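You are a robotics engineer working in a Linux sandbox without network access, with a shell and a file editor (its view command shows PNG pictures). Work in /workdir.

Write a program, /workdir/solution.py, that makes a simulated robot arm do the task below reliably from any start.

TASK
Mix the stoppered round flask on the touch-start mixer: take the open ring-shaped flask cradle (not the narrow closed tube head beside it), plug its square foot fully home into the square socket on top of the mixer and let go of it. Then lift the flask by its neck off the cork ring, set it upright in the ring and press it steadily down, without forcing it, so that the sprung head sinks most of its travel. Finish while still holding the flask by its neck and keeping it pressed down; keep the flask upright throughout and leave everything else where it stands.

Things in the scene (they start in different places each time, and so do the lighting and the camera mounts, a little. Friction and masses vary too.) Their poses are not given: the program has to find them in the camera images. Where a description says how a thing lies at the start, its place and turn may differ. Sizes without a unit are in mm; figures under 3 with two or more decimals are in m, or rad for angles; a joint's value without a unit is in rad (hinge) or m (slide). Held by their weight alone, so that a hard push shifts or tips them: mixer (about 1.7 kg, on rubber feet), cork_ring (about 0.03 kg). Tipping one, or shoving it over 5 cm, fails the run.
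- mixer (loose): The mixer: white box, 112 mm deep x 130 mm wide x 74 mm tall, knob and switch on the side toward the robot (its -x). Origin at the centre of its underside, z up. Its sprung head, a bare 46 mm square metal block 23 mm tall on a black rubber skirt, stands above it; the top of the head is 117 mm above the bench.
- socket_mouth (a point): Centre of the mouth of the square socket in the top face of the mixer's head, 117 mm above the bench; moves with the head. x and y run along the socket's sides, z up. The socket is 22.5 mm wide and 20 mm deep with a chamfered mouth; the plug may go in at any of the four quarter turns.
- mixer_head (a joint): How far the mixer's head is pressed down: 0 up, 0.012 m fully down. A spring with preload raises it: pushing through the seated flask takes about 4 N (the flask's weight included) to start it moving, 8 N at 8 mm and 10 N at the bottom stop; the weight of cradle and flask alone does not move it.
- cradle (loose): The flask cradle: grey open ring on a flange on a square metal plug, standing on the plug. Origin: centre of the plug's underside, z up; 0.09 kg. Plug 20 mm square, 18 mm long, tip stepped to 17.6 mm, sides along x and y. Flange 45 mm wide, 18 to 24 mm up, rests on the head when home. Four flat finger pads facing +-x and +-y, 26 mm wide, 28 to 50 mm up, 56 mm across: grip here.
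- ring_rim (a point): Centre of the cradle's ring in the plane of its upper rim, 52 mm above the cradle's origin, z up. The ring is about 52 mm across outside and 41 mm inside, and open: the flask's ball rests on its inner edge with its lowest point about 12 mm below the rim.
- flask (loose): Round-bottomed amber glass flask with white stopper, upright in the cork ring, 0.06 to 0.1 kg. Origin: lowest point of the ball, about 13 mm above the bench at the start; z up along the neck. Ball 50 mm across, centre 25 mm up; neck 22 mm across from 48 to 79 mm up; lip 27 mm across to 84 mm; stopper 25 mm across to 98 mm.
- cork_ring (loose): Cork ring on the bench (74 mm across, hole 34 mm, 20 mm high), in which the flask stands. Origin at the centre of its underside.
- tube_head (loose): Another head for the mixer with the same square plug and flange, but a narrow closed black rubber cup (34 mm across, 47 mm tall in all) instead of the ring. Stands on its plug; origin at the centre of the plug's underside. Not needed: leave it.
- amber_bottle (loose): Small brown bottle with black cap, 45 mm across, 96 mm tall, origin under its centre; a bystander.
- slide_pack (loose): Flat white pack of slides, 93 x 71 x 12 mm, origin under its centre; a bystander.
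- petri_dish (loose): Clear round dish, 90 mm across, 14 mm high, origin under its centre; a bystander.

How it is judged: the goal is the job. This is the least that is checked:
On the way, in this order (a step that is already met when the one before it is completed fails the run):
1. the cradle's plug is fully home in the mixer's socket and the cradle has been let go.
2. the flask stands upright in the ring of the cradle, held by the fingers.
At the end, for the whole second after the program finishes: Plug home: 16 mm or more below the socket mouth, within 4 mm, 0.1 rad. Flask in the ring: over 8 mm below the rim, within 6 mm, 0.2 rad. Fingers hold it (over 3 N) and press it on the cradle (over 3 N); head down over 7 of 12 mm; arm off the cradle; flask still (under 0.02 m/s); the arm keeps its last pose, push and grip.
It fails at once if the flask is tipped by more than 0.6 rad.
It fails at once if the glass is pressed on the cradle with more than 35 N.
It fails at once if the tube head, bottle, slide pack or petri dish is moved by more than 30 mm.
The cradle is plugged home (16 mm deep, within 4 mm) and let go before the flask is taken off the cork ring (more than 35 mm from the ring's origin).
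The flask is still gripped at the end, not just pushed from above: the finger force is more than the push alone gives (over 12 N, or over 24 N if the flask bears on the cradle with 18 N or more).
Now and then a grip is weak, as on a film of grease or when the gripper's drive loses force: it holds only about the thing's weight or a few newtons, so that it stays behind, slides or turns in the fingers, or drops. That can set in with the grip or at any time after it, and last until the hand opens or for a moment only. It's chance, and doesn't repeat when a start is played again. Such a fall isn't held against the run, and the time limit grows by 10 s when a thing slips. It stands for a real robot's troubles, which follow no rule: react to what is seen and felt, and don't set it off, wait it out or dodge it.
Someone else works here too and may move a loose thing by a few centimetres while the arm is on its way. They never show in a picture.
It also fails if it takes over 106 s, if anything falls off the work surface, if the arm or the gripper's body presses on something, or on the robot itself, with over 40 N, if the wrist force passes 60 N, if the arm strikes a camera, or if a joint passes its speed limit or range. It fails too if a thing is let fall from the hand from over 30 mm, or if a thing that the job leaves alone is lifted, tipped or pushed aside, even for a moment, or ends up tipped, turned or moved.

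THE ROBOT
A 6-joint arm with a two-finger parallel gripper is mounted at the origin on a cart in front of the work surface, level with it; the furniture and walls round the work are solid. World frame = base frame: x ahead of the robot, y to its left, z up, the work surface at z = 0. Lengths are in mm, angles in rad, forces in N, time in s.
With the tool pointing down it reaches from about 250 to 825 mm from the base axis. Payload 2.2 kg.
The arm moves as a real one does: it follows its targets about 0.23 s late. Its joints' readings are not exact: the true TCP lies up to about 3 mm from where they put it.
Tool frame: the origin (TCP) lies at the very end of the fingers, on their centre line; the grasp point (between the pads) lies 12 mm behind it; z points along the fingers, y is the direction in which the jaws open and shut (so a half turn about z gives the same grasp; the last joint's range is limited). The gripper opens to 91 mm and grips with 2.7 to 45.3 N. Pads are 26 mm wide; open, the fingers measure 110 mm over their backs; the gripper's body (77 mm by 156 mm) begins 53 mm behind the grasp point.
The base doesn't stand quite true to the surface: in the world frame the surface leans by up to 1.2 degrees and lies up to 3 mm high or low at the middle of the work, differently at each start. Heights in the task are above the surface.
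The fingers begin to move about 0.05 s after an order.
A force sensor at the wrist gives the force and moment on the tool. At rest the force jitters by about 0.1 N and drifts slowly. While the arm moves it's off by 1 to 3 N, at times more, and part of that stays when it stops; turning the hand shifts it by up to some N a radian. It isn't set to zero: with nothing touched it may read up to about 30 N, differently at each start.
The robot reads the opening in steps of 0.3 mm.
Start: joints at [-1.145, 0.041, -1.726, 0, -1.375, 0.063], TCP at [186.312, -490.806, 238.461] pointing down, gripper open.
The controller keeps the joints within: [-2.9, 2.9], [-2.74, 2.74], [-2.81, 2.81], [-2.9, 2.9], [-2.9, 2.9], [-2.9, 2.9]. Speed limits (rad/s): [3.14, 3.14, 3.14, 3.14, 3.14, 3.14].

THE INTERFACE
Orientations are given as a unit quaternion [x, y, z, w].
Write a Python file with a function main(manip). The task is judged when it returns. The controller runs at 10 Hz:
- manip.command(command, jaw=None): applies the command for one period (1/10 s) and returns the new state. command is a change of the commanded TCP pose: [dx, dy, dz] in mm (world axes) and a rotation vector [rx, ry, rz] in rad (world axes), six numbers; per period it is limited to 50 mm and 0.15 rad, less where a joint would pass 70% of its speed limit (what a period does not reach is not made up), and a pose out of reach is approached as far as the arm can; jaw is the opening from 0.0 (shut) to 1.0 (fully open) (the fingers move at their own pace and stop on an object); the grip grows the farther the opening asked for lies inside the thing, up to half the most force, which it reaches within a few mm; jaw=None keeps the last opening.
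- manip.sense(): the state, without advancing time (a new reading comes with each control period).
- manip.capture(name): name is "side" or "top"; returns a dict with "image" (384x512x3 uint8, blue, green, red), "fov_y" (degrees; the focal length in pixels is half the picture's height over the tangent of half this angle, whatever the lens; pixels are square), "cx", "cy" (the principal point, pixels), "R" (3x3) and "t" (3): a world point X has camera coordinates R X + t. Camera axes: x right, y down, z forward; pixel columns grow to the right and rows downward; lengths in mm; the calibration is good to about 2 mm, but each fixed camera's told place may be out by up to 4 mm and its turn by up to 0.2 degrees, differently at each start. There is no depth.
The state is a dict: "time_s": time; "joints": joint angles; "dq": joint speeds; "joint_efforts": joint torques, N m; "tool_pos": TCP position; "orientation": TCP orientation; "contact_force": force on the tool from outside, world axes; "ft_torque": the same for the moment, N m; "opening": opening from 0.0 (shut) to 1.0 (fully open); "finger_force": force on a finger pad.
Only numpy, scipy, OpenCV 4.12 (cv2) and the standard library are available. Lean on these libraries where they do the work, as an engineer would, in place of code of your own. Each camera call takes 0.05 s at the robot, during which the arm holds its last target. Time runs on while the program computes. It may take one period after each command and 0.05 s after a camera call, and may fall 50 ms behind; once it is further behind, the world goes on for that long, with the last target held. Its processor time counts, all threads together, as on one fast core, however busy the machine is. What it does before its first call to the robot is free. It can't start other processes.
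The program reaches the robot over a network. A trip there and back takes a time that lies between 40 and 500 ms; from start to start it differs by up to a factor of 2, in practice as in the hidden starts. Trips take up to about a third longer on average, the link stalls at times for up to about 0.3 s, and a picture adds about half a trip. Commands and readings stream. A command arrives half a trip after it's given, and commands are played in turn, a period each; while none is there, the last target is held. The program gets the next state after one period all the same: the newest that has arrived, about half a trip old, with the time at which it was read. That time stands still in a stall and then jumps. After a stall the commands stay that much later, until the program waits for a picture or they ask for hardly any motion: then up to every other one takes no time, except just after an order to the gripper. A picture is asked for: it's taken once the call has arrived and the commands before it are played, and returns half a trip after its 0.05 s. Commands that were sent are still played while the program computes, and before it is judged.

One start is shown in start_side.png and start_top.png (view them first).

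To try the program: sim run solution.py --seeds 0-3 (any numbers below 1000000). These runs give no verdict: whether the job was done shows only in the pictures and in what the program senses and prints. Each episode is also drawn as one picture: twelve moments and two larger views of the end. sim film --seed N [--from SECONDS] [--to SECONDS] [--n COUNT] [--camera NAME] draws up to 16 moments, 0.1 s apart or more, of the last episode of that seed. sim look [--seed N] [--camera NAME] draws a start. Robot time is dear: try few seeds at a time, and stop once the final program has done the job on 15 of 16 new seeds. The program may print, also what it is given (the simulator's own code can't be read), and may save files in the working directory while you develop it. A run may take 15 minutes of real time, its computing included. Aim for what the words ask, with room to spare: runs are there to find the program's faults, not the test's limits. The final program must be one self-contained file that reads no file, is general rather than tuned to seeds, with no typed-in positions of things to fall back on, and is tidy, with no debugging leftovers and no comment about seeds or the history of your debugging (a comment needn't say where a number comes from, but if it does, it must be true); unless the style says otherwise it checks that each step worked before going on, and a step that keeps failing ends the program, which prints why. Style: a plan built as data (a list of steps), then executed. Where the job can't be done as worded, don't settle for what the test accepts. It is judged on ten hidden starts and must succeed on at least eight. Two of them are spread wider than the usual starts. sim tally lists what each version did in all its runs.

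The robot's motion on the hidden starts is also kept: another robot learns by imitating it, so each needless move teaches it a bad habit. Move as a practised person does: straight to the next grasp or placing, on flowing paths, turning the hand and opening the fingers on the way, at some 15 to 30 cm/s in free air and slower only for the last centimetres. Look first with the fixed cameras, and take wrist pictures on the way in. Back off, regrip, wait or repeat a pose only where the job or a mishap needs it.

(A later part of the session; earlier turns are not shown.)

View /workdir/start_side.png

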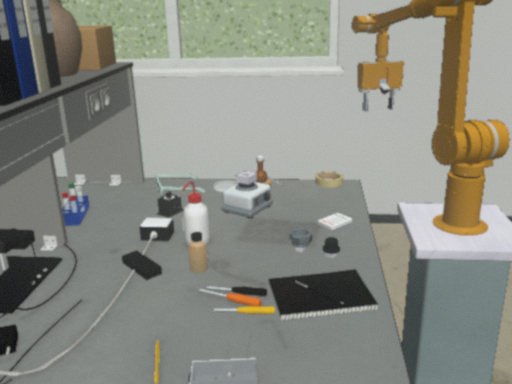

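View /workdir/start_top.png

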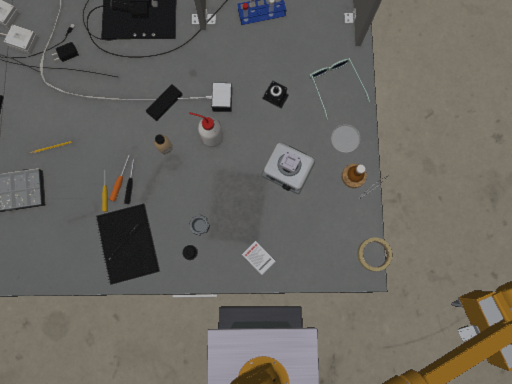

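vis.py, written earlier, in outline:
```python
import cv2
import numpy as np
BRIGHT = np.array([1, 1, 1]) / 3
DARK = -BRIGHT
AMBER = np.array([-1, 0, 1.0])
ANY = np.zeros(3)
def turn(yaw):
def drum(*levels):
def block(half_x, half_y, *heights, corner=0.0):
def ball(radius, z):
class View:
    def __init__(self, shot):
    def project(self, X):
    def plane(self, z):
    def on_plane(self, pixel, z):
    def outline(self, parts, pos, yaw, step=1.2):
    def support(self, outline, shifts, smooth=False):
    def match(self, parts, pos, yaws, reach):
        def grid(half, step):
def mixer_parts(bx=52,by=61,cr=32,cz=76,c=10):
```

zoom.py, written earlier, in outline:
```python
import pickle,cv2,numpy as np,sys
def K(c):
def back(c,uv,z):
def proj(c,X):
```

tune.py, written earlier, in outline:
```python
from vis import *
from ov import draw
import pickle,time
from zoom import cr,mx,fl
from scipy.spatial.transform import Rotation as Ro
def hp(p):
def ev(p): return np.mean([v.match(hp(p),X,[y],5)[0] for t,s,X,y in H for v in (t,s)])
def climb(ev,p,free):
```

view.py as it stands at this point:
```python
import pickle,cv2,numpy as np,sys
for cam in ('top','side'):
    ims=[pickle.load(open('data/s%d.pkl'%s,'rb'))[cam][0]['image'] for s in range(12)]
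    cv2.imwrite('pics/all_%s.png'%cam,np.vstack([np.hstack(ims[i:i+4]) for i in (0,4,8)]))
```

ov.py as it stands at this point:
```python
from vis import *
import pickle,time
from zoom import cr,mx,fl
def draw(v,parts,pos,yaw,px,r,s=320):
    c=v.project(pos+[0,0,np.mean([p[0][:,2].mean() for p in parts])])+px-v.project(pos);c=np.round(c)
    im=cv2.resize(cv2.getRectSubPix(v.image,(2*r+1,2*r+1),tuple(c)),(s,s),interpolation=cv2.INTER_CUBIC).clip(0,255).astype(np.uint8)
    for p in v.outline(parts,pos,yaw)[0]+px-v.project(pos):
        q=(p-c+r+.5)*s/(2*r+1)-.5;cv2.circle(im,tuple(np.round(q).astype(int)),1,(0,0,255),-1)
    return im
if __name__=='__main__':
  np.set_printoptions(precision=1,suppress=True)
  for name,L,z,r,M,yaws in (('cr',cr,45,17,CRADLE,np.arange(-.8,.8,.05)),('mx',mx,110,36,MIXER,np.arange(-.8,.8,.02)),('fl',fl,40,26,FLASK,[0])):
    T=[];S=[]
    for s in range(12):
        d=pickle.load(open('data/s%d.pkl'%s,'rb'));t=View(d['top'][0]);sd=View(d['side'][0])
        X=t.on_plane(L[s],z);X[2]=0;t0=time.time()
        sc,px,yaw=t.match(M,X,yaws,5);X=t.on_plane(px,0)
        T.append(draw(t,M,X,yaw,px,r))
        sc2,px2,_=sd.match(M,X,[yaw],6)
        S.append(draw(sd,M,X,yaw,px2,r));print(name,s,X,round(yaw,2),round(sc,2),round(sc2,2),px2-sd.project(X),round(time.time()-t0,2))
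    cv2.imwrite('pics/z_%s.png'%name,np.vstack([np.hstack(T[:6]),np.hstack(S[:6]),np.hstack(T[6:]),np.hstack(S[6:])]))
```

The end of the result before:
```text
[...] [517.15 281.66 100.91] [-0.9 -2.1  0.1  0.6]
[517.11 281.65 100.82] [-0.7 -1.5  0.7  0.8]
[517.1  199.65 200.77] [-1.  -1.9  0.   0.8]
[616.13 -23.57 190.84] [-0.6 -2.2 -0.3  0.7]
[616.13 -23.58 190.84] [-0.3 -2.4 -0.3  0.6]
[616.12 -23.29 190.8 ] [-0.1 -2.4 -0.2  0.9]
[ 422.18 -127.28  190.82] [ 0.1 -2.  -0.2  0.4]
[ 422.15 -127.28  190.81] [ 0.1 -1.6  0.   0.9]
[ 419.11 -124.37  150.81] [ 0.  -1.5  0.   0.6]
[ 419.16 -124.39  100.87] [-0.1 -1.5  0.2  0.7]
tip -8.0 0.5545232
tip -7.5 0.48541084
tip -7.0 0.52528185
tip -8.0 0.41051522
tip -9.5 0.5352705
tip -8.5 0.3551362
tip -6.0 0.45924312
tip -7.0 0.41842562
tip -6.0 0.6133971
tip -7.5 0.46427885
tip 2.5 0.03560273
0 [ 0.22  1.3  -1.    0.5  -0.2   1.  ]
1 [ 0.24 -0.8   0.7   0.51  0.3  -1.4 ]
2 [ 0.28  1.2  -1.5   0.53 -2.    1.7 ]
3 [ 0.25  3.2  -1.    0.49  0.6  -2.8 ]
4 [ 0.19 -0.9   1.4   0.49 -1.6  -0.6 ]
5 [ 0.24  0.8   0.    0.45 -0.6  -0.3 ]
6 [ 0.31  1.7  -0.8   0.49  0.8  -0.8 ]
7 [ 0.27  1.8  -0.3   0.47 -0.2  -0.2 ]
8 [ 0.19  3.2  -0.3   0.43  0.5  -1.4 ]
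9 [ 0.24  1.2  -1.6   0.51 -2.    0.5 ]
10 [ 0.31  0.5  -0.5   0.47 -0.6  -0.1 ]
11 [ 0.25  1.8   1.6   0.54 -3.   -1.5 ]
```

```bash
cd /workdir; cat >> vis.py <<'E'
HAND=[(block(22.5,78,84.5,171.5),AMBER),(block(19.5,72,171.5),-AMBER),(drum((18,171.5),(18,290)),None)]
MIXER=[(block(55,61,3,14,corner=9),ANY),(np.vstack([block(54,59,14,63,corner=8),block(47,52,74,corner=4)]),ANY),
         (drum((35,74),(35,75)),DARK),(drum((23,77),(23,94)),DARK),(block(23,23,94,117,corner=5),ANY)]
CRADLE=[(drum((22.5,18),(22.5,24)),ANY),(drum((28,28),(28,51)),ANY),(drum((20.5,52)),DARK)]
def cradle_fit(view,pos,yaw,ro=26,ri=20.5,fz=24,half=15,S=6,sig=.5,pad=13):
    c=np.round(view.project(pos+[0,0,40])).astype(int);n=2*half+1
    patch=view.image[c[1]-half:c[1]+half+1,c[0]-half:c[0]+half+1].reshape(-1,3)
    def mask(*solids):
        m=np.zeros((n*S,n*S),np.uint8)
        for s in solids:
            p=(view.project(s@turn(yaw).T+pos)-c+half+.5)*S-.5
            cv2.fillConvexPoly(m,cv2.convexHull(np.round(p*16).astype(np.int32)),1,shift=4)
        return m
    hole=mask(drum((ri,52)))
    body=mask(drum((22.5,18),(22.5,24)),drum((ro,28),(ro,52)),block(28,pad,28,50),block(pad,28,28,50))
    top=mask(drum((ro,52)),block(28,pad,50),block(pad,28,50))&~(hole&~mask(drum((ri,fz))))
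    layers=np.dstack([top,body-top&1&~hole,hole&~top]).astype(np.float32)
    layers=cv2.GaussianBlur(cv2.resize(layers,(n,n),interpolation=cv2.INTER_AREA),(0,0),sig)
    v,u=np.mgrid[-1:1:n*1j,-1:1:n*1j]
    A=np.dstack([layers,np.ones_like(u),u,v]).reshape(n*n,-1)
    w=(np.hypot(u,v)<.9).reshape(-1)
    co=np.linalg.lstsq(A[w],patch[w],rcond=None)[0]
    syn=(A@co).reshape(n,n,3);res=(patch-A@co)[w]
    gy,gx=np.gradient(syn,axis=(0,1));J=np.c_[gx.reshape(-1,3)[w].ravel(),gy.reshape(-1,3)[w].ravel()]
    d=-np.linalg.lstsq(J,res.ravel(),rcond=None)[0]
    return ((res.ravel()+J@d)**2).mean()/patch[w].var(0).mean(),d,syn,patch.reshape(n,n,3)
E
cat > t3.py <<'E'
from vis import *
import pickle,time
from zoom import cr,mx,fl
np.set_printoptions(precision=2,suppress=True,linewidth=180)
A=[];B=[];R=[]
for s in range(12):
    d=pickle.load(open('data/s%d.pkl'%s,'rb'));t=View(d['top'][0]);sd=View(d['side'][0])
    X=t.on_plane(cr[s],45);X[2]=0
    X=t.on_plane(t.match(CRADLE,X,[0],4)[1],0);X0=X.copy();t0=time.time()
    ys=np.arange(0,np.pi/2,np.pi/48)
    for k in range(2):
        r=[cradle_fit(t,X,y) for y in ys];e=np.array([a[0] for a in r]);i=e.argmin()
        X=t.on_plane(t.project(X)+r[i][1],0)
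    print(s,round(ys[i],2),e.min().round(3),e.max().round(3),X-X0,time.time()-t0);R.append((t,X,ys[i]))
    A.append(cv2.resize(r[i][2],(320,320),interpolation=cv2.INTER_CUBIC));B.append(cv2.resize(r[i][3],(320,320),interpolation=cv2.INTER_CUBIC))
    X=t.on_plane(mx[s],110);X[2]=0
    sc,px,yaw=t.match(MIXER,X,np.arange(-.6,.6,.02),5);X=t.on_plane(px,0);o=[]
    for v in (t,sd):
        px=v.match(MIXER,X,[yaw],7)[1];Y=v.on_plane(px,0)
        for sub in ([0,1],[2,3],[4]):
            o+=[*(v.match([(c,k if i in sub else None) for i,(c,k) in enumerate(MIXER)],Y,[yaw],0)[1]-px)]
    print('    ',round(yaw,2),np.array(o))
cv2.imwrite('pics/z_cr.png',1.4*np.vstack([np.hstack(B[:6]),np.hstack(A[:6]),np.hstack(B[6:]),np.hstack(A[6:])]))
for k,vals in (('ro',(24,25,26,27)),('ri',(19.5,20.5,21.5,22.5)),('fz',(20,24,28,32)),('sig',(.1,.3,.4,.5,.6)),('pad',(11,12,13,14))):
    print(k,[(x,np.mean([cradle_fit(*r,**{k:x})[0] for r in R]).round(3)) for x in vals])
E
python3 t3.py
```

View /workdir/pics/z_cr.png

```text
0 0.79 0.241 0.375 [ 1.51 -1.91  0.  ] 0.2380068302154541
     -0.48 [-0.2 -0.2  0.4 -0.6 -0.6  1.1 -0.3 -0.1  0.2 -0.1 -0.3  0.4]
1 1.24 0.235 0.417 [-2.1  -0.13  0.  ] 0.2355201244354248
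     0.3 [ 0.4  0.2 -0.6 -0.4  0.3 -1.1 -0.1 -0.1  0.3 -0.2  0.2  0.4]
2 0.2 0.234 0.409 [-1.    0.04  0.  ] 0.16452312469482422
     -0.4 [-0.5 -0.2  1.1 -0.3 -0.9  1.1  0.  -0.1  0.4  0.   0.2  0.6]
3 1.44 0.27 0.433 [1.06 1.09 0.  ] 0.19660735130310059
     0.06 [-0.1 -0.1 -0.1 -0.7  0.3  0.1  0.   0.1  0.1 -0.2  0.2  0.1]
4 0.65 0.334 0.431 [0.45 1.09 0.  ] 0.1846005916595459
     -0.42 [-0.1  0.3  0.2 -0.6 -0.  -0.9 -0.  -0.1  0.4  0.2  0.4  0.2]
5 1.24 0.296 0.402 [ 0.71 -0.18  0.  ] 0.2342538833618164
     -0.2 [-0.1  0.2  0.1 -0.6  0.5 -1.1 -0.  -0.1  0.1  0.2 -0.1  0.2]
6 0.07 0.315 0.444 [0.77 0.12 0.  ] 0.23328614234924316
     -0.14 [ 0.1  0.3  0.2 -0.8  0.   0.   0.2 -0.2 -0.5  0.1 -0.7  0.1]
7 1.24 0.347 0.451 [1.1  1.23 0.  ] 0.23668718338012695
     -0.28 [-0.1  0.4  0.2 -0.3  0.4 -0.3 -0.1 -0.2  0.1  0.1 -1.   0.2]
8 0.39 0.29 0.43 [0.76 0.56 0.  ] 0.18080592155456543
     0.28 [ 1.   0.1 -0.5 -0.6 -0.1  0.   0.   0.  -0.3  0.  -0.7  0.1]
9 0.85 0.283 0.419 [ 0.11 -0.19  0.  ] 0.17791485786437988
     0.26 [ 0.3  0.5  0.1 -0.8  0.7 -0.3  0.1 -0.1 -0.4 -0.1 -0.3  0.5]
10 0.13 0.368 0.521 [ 0.5  -2.21  0.  ] 0.18804001808166504
     -0.38 [-0.1  0.1  0.3 -0.8 -0.8  1.  -0.1 -0.1  0.2  0.1  0.1  0.4]
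11 0.59 0.24 0.344 [-0.14 -1.51  0.  ] 0.22769522666931152
     -0.48 [-0.4  0.   0.3  0.   0.8 -1.  -0.8  0.4  0.5 -0.3  0.9 -0.3]
ro [(24, np.float64(0.288)), (25, np.float64(0.278)), (26, np.float64(0.29)), (27, np.float64(0.319))]
ri [(19.5, np.float64(0.258)), (20.5, np.float64(0.29)), (21.5, np.float64(0.372)), (22.5, np.float64(0.494))]
fz [(20, np.float64(0.259)), (24, np.float64(0.29)), (28, np.float64(0.326)), (32, np.float64(0.368))]
sig [(0.1, np.float64(0.327)), (0.3, np.float64(0.325)), (0.4, np.float64(0.31)), (0.5, np.float64(0.29)), (0.6, np.float64(0.281))]
pad [(11, np.float64(0.272)), (12, np.float64(0.274)), (13, np.float64(0.29)), (14, np.float64(0.319))]
[ WARN:0@11.619] global loadsave.cpp:1063 imwrite_ Unsupported depth image for selected encoder is fallbacked to CV_8U.
```

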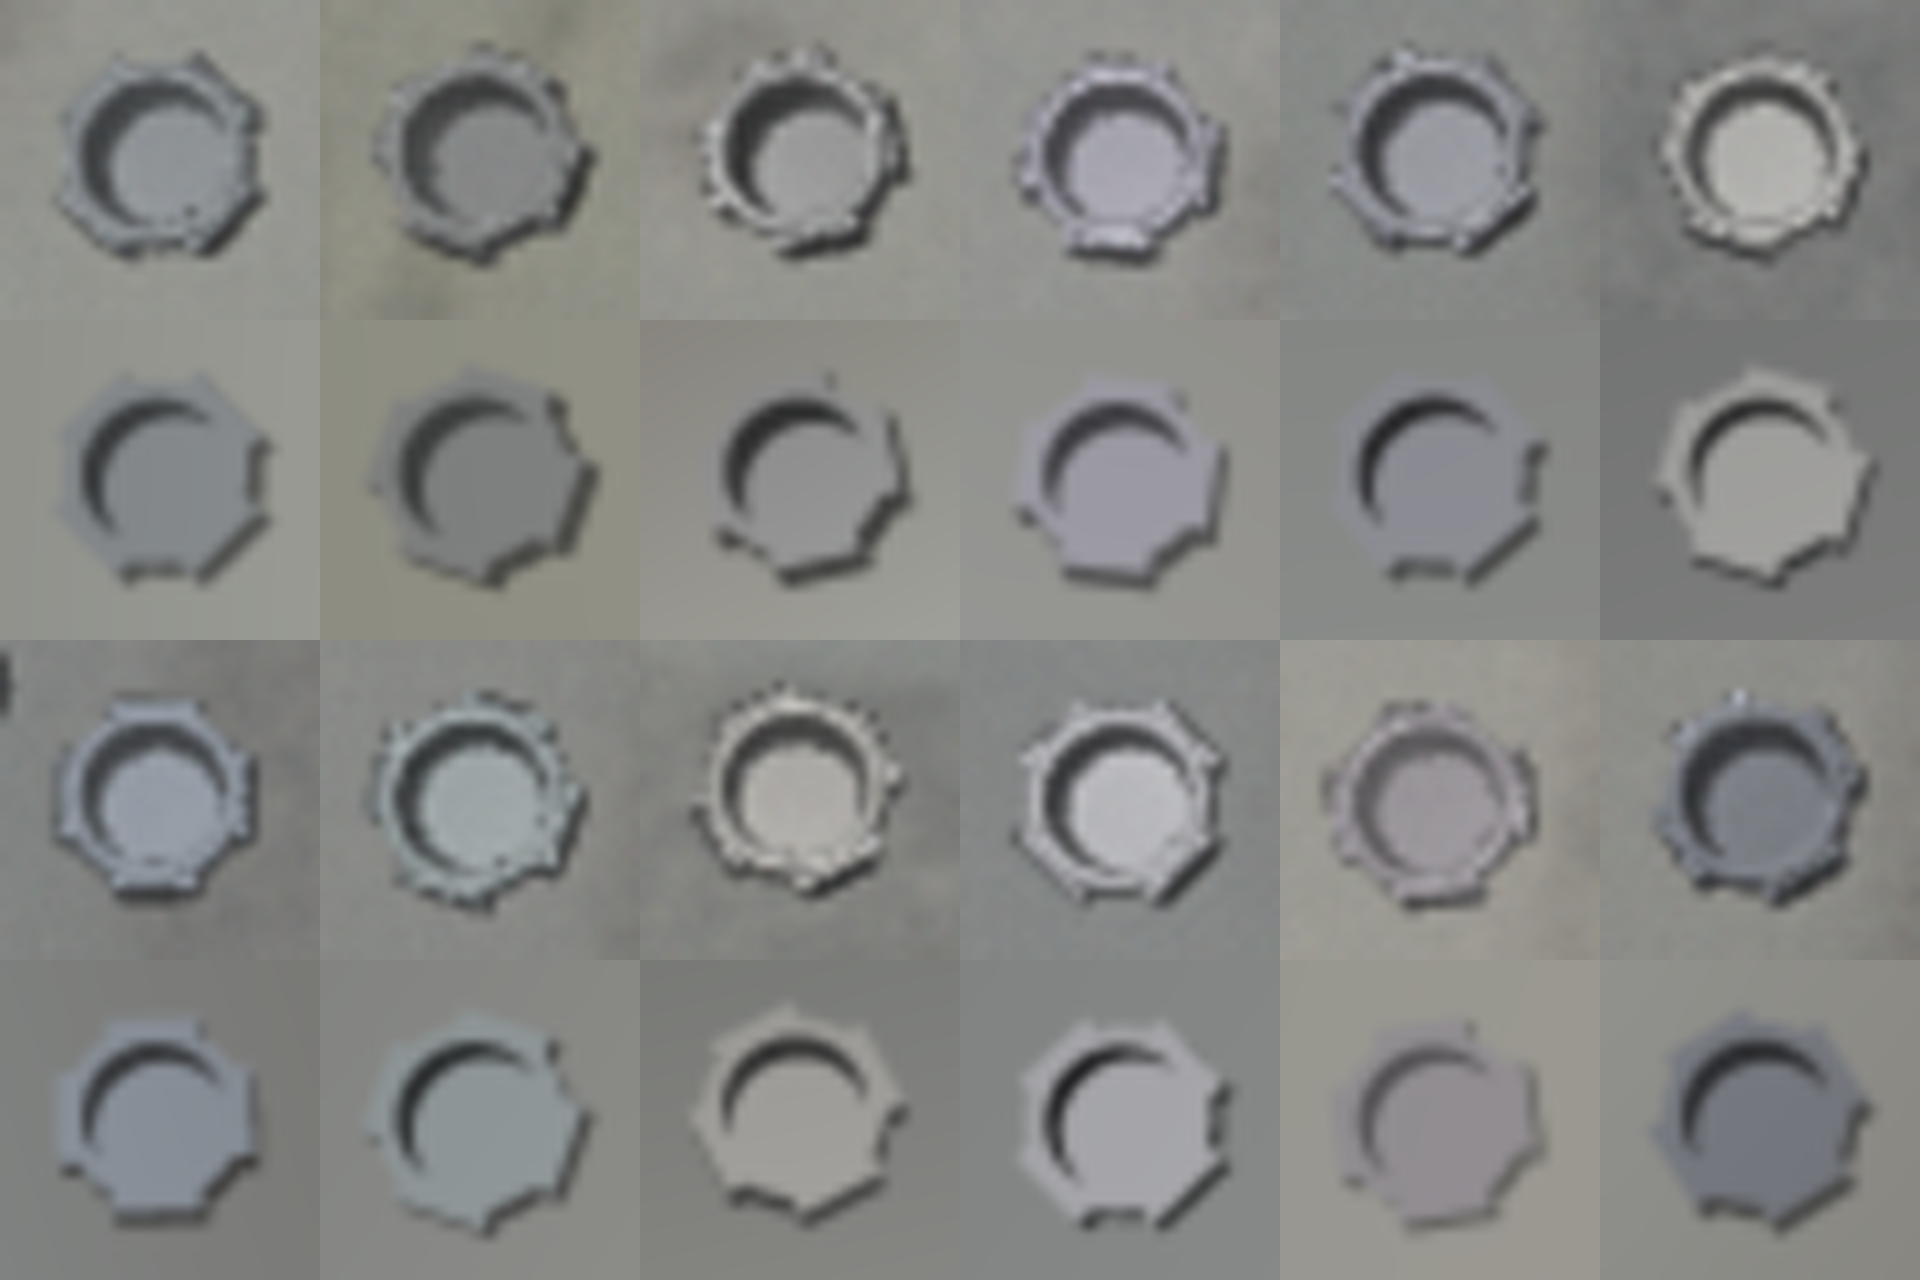

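```bash
cd /workdir; cat >> vis.py <<'E'
def compare(view,drawing,pos,yaw,centre,radius,S=5,sig=.55,full=False):
    c=np.round(centre).astype(int);half=int(radius);n=2*half+1
    patch=cv2.getRectSubPix(view.image,(n,n),tuple(map(float,c))).reshape(-1,3)
    tones=np.zeros((n*S,n*S),np.uint8)
    for corners,tone,*through in drawing:
        p=(view.project(corners@turn(yaw).T+pos)-c+half+.5)*S-.5
        m=cv2.fillConvexPoly(np.zeros_like(tones),cv2.convexHull(np.round(p*16).astype(np.int32)),1,shift=4)>0
        tones[m&(tones==through[0]) if through else m]=tone
    layers=[cv2.GaussianBlur(cv2.resize((tones==k).astype(np.float32),(n,n),interpolation=cv2.INTER_AREA),(0,0),sig) for k in range(1,tones.max()+1)]
    v,u=np.mgrid[-1:1:n*1j,-1:1:n*1j]
    A=np.dstack(layers+[np.ones_like(u),u,v]).reshape(n*n,-1)
    w=(np.hypot(u,v)<1).reshape(-1)
    co=np.linalg.solve(A[w].T@A[w]+1e-3*np.eye(A.shape[1]),A[w].T@patch[w])
    syn=(A@co).reshape(n,n,3);res=(patch-A@co)[w].ravel()
    gy,gx=np.gradient(syn,axis=(0,1));J=np.c_[gx.reshape(-1,3)[w].ravel(),gy.reshape(-1,3)[w].ravel()]
    d=-np.linalg.lstsq(J,res,rcond=None)[0]
    e=((res+J@d)**2).mean()/patch[w].var(0).mean()
    return (e,d,syn,patch.reshape(n,n,3)) if full else (e,d)
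def cr_draw(p):
    ro,ri,rf,fz,pw,pl,rb=p
    return [(drum((22.5,18),(22.5,24)),1),(drum((rb,28),(ro,52)),1),(block(pl,pw,28,50),1),(block(pw,pl,28,50),1),
      (block(pl,pw,50),2),(block(pw,pl,50),2),(drum((ro,52)),2),(drum((ri,52)),3),(drum((rf,fz)),4,3)]
def mx_draw(p):
    cr,cz,ci,sk,sk2,h,hc,ch,so,sd,sc=p
    return [(drum((cr,74),(cr,cz)),1),(drum((ci,cz)),2),(drum((sk,cz),(sk2,94)),3),(block(h,h,94,117,corner=hc),4),(block(h,h,117,corner=hc),5),
      (block(ch,ch,117),6),(block(so,so,115),7),(block(so,so,sd),8,7)]+[(drum((2,117))[::4]+[i*sc,j*sc,0],9) for i in (-1,1) for j in (-1,1)]
E
cat > t4.py <<'E'
from vis import *
from tune import climb
import pickle,time
from zoom import cr,mx,fl
cv2.setNumThreads(1)
np.set_printoptions(precision=2,suppress=True,linewidth=180)
V=[View(pickle.load(open('data/s%d.pkl'%s,'rb'))['top'][0]) for s in range(12)]
for name,L,z,M,dr,p,rad,zc in (('cr',cr,45,CRADLE,cr_draw,[25,20,17,24,12,28,25],13.5,40),('mx',mx,110,MIXER,mx_draw,[33,77,31,23,21,23,2,13,11,97,18],15,85)):
    R=[]
    for s,t in enumerate(V):
        X=t.on_plane(L[s],z);X[2]=0
        _,px,y=t.match(M,X,[0] if name=='cr' else np.arange(-.6,.6,.02),4);X=t.on_plane(px,0);c=t.project(X+[0,0,zc])
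        if name=='cr':
            ys=np.arange(0,np.pi/2,np.pi/48);y=ys[np.argmin([compare(t,dr(p),X,y,c,rad)[0] for y in ys])]
        R.append([t,X,y,c,X.copy(),y])
    for it in range(3):
        for r in R:
            for k in range(3):
                ys=r[2]+np.array([-.02,0,.02]);o=[compare(r[0],dr(p),r[1],y,r[3],rad) for y in ys];i=np.argmin([a[0] for a in o])
                r[2]=ys[i];r[1]=r[0].on_plane(r[0].project(r[1])+o[i][1],0)
        if it<2:p=climb(lambda p:-np.mean([compare(r[0],dr(p),r[1],r[2],r[3],rad)[0] for r in R]),p,range(len(p)))
    A=[];B=[]
    for r in R:
        t0=time.time();e,d,a,b=compare(r[0],dr(p),r[1],r[2],r[3],rad,full=True);print(round(e,3),d,r[1]-r[4],round(r[2]-r[5],2),time.time()-t0)
        A.append(cv2.resize(a,(320,320),interpolation=cv2.INTER_CUBIC));B.append(cv2.resize(b,(320,320),interpolation=cv2.INTER_CUBIC))
    cv2.imwrite('pics/z_%s.png'%name,(1.2*np.vstack([np.hstack(B[:6]),np.hstack(A[:6]),np.hstack(B[6:]),np.hstack(A[6:])])).clip(0,255).astype(np.uint8))
E
OMP_NUM_THREADS=1 python3 t4.py
```

View /workdir/pics/z_mx.png

```text
2 [27, 20, 17, 28, 12, 28, 25] -0.13240472098624056
1 [26, 20, 17, 28, 12, 28, 25] -0.12508538113265408
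0.5 [26, 20.5, 17, 28, 12, 27.5, 24.5] -0.11901898093128531
2 [26, 20.5, 17, 28, 12, 27.5, 24.5] -0.1171712927718807
1 [26, 20.5, 17, 28, 12, 27.5, 24.5] -0.1171712927718807
0.5 [26, 20.5, 17, 28, 12, 27.5, 24.5] -0.1171712927718807
0.106 [-0.01 -0.  ] [ 1.71 -1.63  0.  ] -0.04 0.0028998851776123047
0.105 [0. 0.] [-1.99  0.2   0.  ] 0.04 0.003292560577392578
0.111 [ 0.   -0.01] [-0.71  0.37  0.  ] 0.0 0.0032453536987304688
0.14 [0.   0.02] [1.55 1.18 0.  ] 0.04 0.004767894744873047
0.11 [-0.01 -0.01] [0.72 1.46 0.  ] -0.02 0.004926204681396484
0.087 [ 0. -0.] [1.27 0.11 0.  ] 0.02 0.004726409912109375
0.106 [-0.  0.] [1.33 0.31 0.  ] -0.04 0.004205942153930664
0.135 [0. 0.] [1.59 1.56 0.  ] 0.0 0.0030117034912109375
0.144 [-0.03 -0.01] [1.22 0.52 0.  ] -0.02 0.00496983528137207
0.092 [ 0. -0.] [0.37 0.39 0.  ] 0.02 0.0034101009368896484
0.177 [ 0.01 -0.01] [ 1.38 -2.43  0.  ] -0.02 0.002911806106567383
0.097 [-0. -0.] [ 0.54 -1.21  0.  ] 0.0 0.0029664039611816406
2 [35, 77, 31, 25, 21, 23, 2, 13, 11, 99, 18] -0.049964984842575305
1 [35, 78, 31, 25, 21, 23, 2, 13, 11, 99, 18] -0.0491268738788328
0.5 [34.0, 80.0, 32.5, 25, 21, 23, 2, 13, 11, 99.5, 18] -0.0407400627970663
2 [34.0, 78.0, 32.5, 25, 21, 23, 2, 13, 11, 99.5, 18] -0.03485697792908261
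1 [34.0, 79.0, 32.5, 25, 21, 23, 2, 13, 11, 99.5, 18] -0.034549499824156414
0.5 [34.0, 79.0, 32.5, 25, 21, 23, 2, 13, 11, 99.5, 18] -0.034549499824156414
0.025 [-0.   -0.01] [ 1.73 -2.43  0.  ] 0.0 0.0041179656982421875
0.029 [ 0.01 -0.  ] [1.1  2.48 0.  ] 0.0 0.003957509994506836
0.025 [-0.  0.] [ 0.66 -3.85  0.  ] 0.0 0.004285097122192383
0.032 [0.01 0.  ] [1.35 0.45 0.  ] 0.02 0.004302978515625
0.041 [-0.01  0.  ] [ 2.12 -0.73  0.  ] 0.0 0.004364967346191406
0.031 [-0.01 -0.  ] [ 1.45 -0.34  0.  ] -0.02 0.004393339157104492
0.046 [-0.01  0.  ] [ 2.   -0.52  0.  ] 0.0 0.004141807556152344
0.032 [-0.01 -0.  ] [ 0.45 -0.35  0.  ] 0.02 0.004227876663208008
0.039 [ 0. -0.] [1.52 1.75 0.  ] 0.0 0.004982709884643555
0.061 [-0.01 -0.  ] [1.8  0.41 0.  ] 0.02 0.004575014114379883
0.028 [ 0. -0.] [ 2.75 -1.74  0.  ] 0.04 0.004810333251953125
0.023 [-0. -0.] [ 0.96 -1.32  0.  ] 0.0 0.00492095947265625
```

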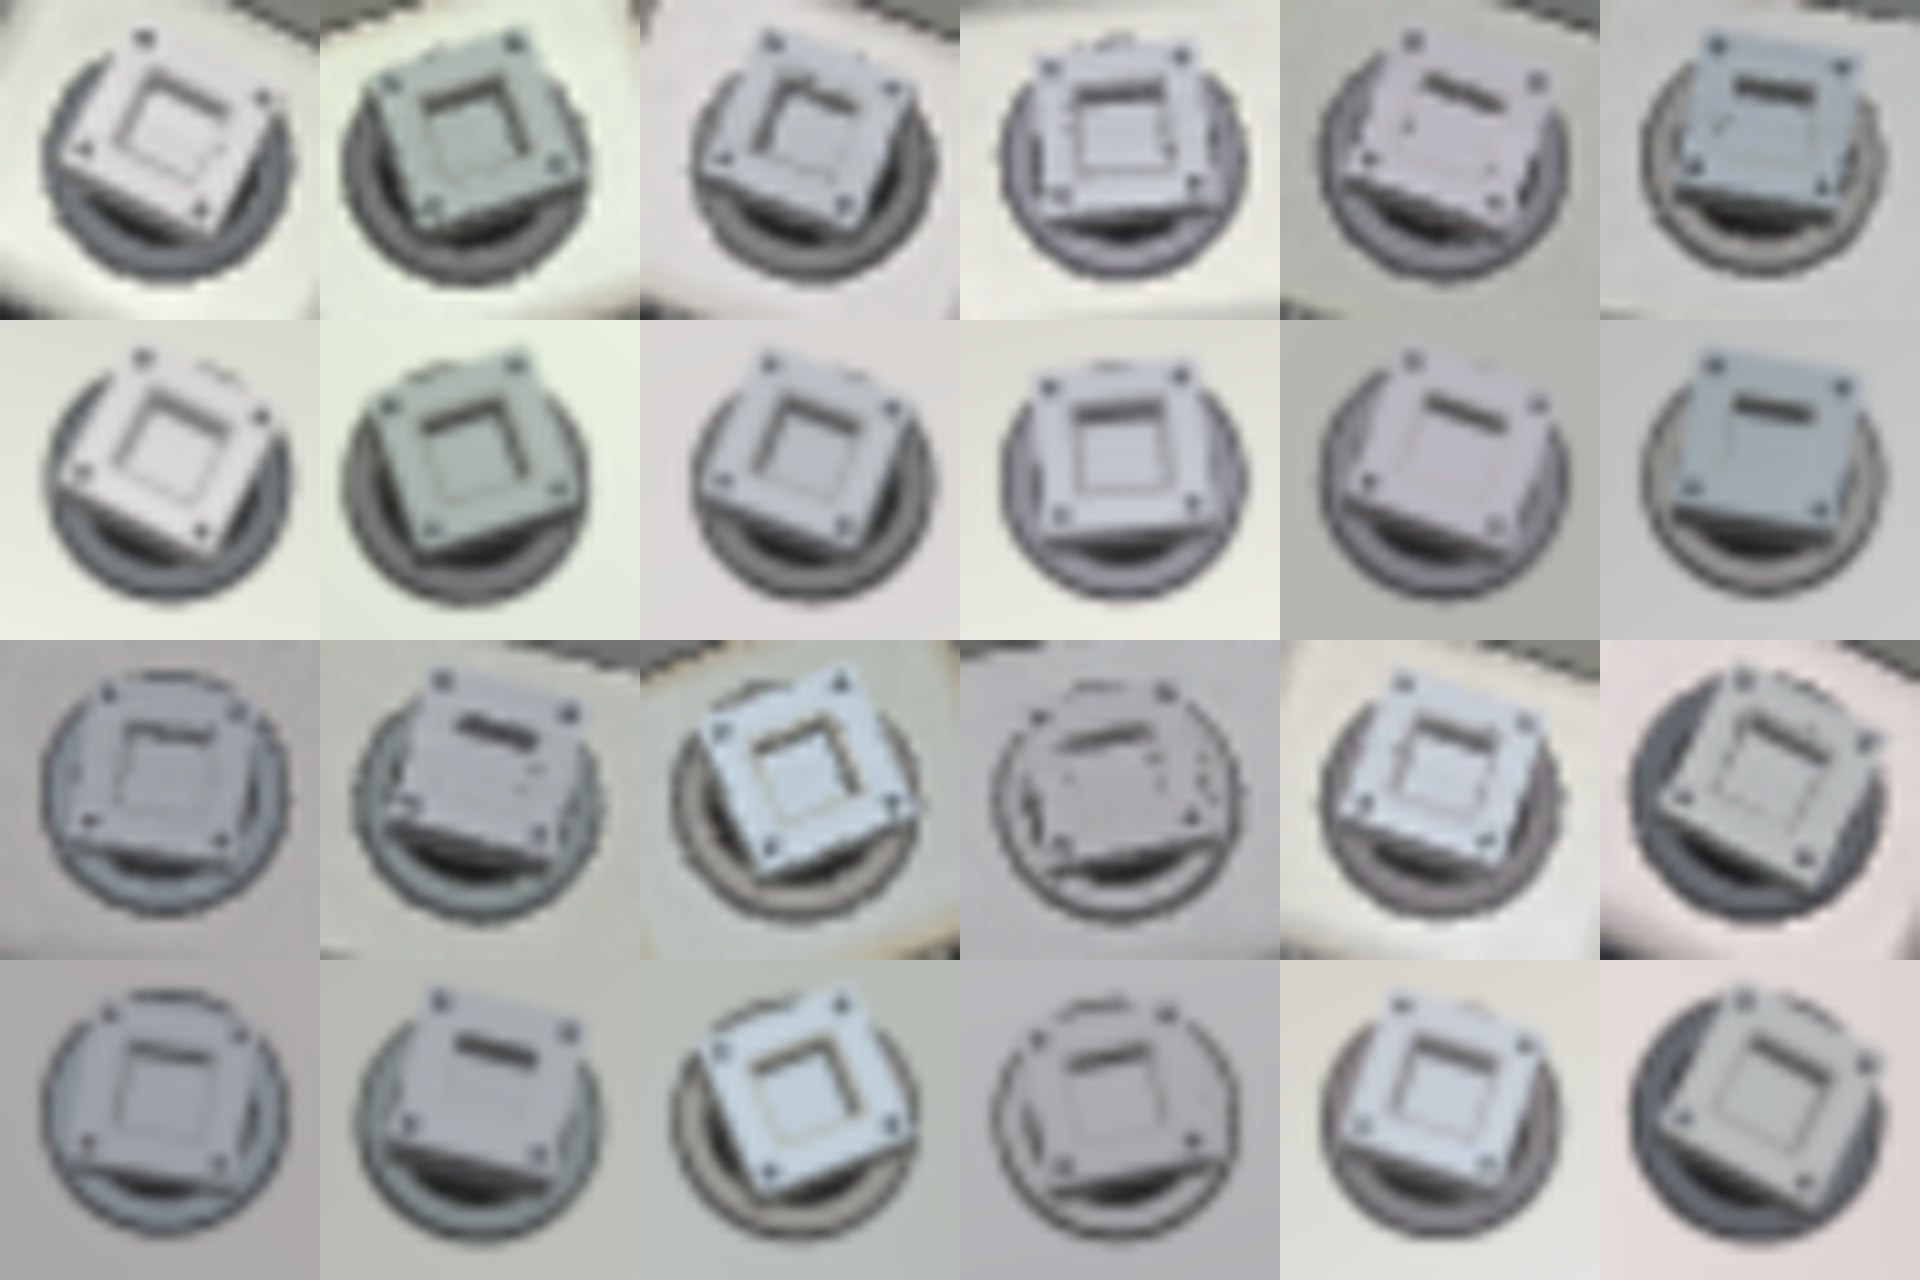

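```bash
cd /workdir; cat > t5.py <<'E'
from vis import *
from tune import climb
from ov import draw
import pickle,time
from zoom import cr,mx,fl
cv2.setNumThreads(1)
np.set_printoptions(precision=2,suppress=True,linewidth=180)
P=[34.0, 79.0, 32.5, 25, 21, 23, 2, 13, 11, 99.5, 18]
D=[];Ds=[]
for s in range(12):
    d=pickle.load(open('data/s%d.pkl'%s,'rb'));t=View(d['top'][0]);sd=View(d['side'][0])
    X=t.on_plane(mx[s],110);X[2]=0
    _,px,y=t.match(MIXER,X,np.arange(-.6,.6,.02),4);X=t.on_plane(px,0);c=t.project(X+[0,0,85])
    for k in range(6):
        ys=y+np.array([-.01,0,.01]);o=[compare(t,mx_draw(P),X,y,c,15) for y in ys];i=np.argmin([a[0] for a in o]);y=ys[i];X=t.on_plane(t.project(X)+o[i][1],0)
    D.append((t,X,y));Ds.append((sd,sd.on_plane(sd.match(MIXER,X,[y],7)[1],0),y))
def mp(p):
    return [(block(p[0],p[1],p[2],p[3],corner=p[4])+[p[10],0,0],ANY),(np.vstack([block(p[5],p[6],p[3],p[7],corner=p[8]),block(p[5]-p[9],p[6]-p[9],p[12],corner=p[8]/2)])+[p[11],0,0],ANY),
         (drum((34.5,74),(34.5,78)),DARK),(drum((25,79),(21,94)),DARK),(block(23,23,94,117,corner=2),ANY)]
def tot(v,M,X,y,free):
    o=v.outline(M,X,y)
    return (v.match(M,X,[y],1)[0] if free else v.support(o,np.zeros((1,2)),True)[0])
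p=climb(lambda p:np.mean([tot(v,mp(p),X,y,0) for v,X,y in D]+[tot(v,mp(p),X,y,1) for v,X,y in Ds]),[56,63,4,16,9,52,59,65,8,6,-4,-4,74],range(13))
M=mp(p);T=[];S=[]
for (t,X,y),(sd,Y,_) in zip(D,Ds):
    sc,px,y2=t.match(M,X,y+np.arange(-.06,.061,.01),2);o=[sc,y2-y,*(px-t.project(X))];T.append(draw(t,M,X,y,t.project(X),36))
    sc,px,_=sd.match(M,Y,[y],2);Y=sd.on_plane(px,0);o+=[sc];S.append(draw(sd,M,Y,y,px,32))
    for sub in ([0,1],[2,3],[4]):o+=[*(sd.match([(c,k if i in sub else None) for i,(c,k) in enumerate(M)],Y,[y],0)[1]-px)]
    print(np.array(o))
cv2.imwrite('pics/z_mx.png',np.vstack([np.hstack(T[:6]),np.hstack(S[:6]),np.hstack(T[6:]),np.hstack(S[6:])]))
t,sd=D[0][0],Ds[0][0]
def tri(a,b):
    A=np.array([v.P[i]-q[i]*v.P[2] for v,q in ((t,a),(sd,b)) for i in (0,1)]);return np.linalg.lstsq(A[:,:3],-A[:,3],rcond=None)[0]
print(tri((213,129),(184,193)),tri((196,119),(172,183)),tri((169,134),(171,231)))
cv2.imwrite('pics/v2.png',np.hstack([cv2.resize(t.image[105:165,150:240],None,fx=10,fy=10,interpolation=2),cv2.resize(sd.image[175:275,150:210],None,fx=6,fy=6,interpolation=2)]).clip(0,255).astype(np.uint8))
E
OMP_NUM_THREADS=1 python3 t5.py
```

View /workdir/pics/z_mx.png

View /workdir/pics/v2.png

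```text
2 [54, 59, 2, 16, 7, 54, 59, 67, 8, 8, 0, -4, 74] 0.55800647
1 [54, 59, 2, 16, 7, 54, 59, 67, 8, 8, 0, -4, 74] 0.55800647
0.5 [54, 59, 2, 16, 7, 54, 59, 67, 8, 8, 0, -4, 74] 0.55800647
[ 0.61  0.   -0.1   0.2   0.55 -0.3   0.    0.8   0.5   0.8   0.1 ]
[ 0.63 -0.03  0.2  -0.1   0.54  0.   -0.3   0.1   0.   -0.1   0.3 ]
[ 0.59  0.   -0.4   0.1   0.52 -0.2   0.    1.1   0.4   1.    0.1 ]
[ 0.61  0.    0.    0.    0.54 -0.8   0.    0.4  -0.2   0.7   0.  ]
[ 0.58  0.01  0.    0.2   0.58 -0.3  -0.1   0.6   0.5   0.4   0.2 ]
[ 0.61 -0.01  0.1   0.2   0.61 -0.1  -0.2   1.    0.5   0.7   0.1 ]
[ 0.53 -0.01  0.    0.    0.53  0.2  -0.1  -0.3  -0.   -0.2  -0.  ]
[ 0.61 -0.01  0.    0.    0.56  0.   -0.1   1.    0.4  -0.2   0.2 ]
[ 0.53 -0.01  0.4   0.    0.56 -0.2   0.    0.7   0.    0.3  -0.4 ]
[ 0.52 -0.01  0.1   0.5   0.56 -0.   -0.2   0.1   0.1   0.1   0.4 ]
[ 0.59  0.    0.1   0.3   0.47 -0.1  -0.1   1.    0.5   0.5   0.4 ]
[ 0.65 -0.02  0.1  -0.6   0.42 -1.    0.2   0.7   0.1   1.   -0.5 ]
[729.92 147.04 137.56] [746.04 189.47 180.83] [732.49 280.21  91.37]
```

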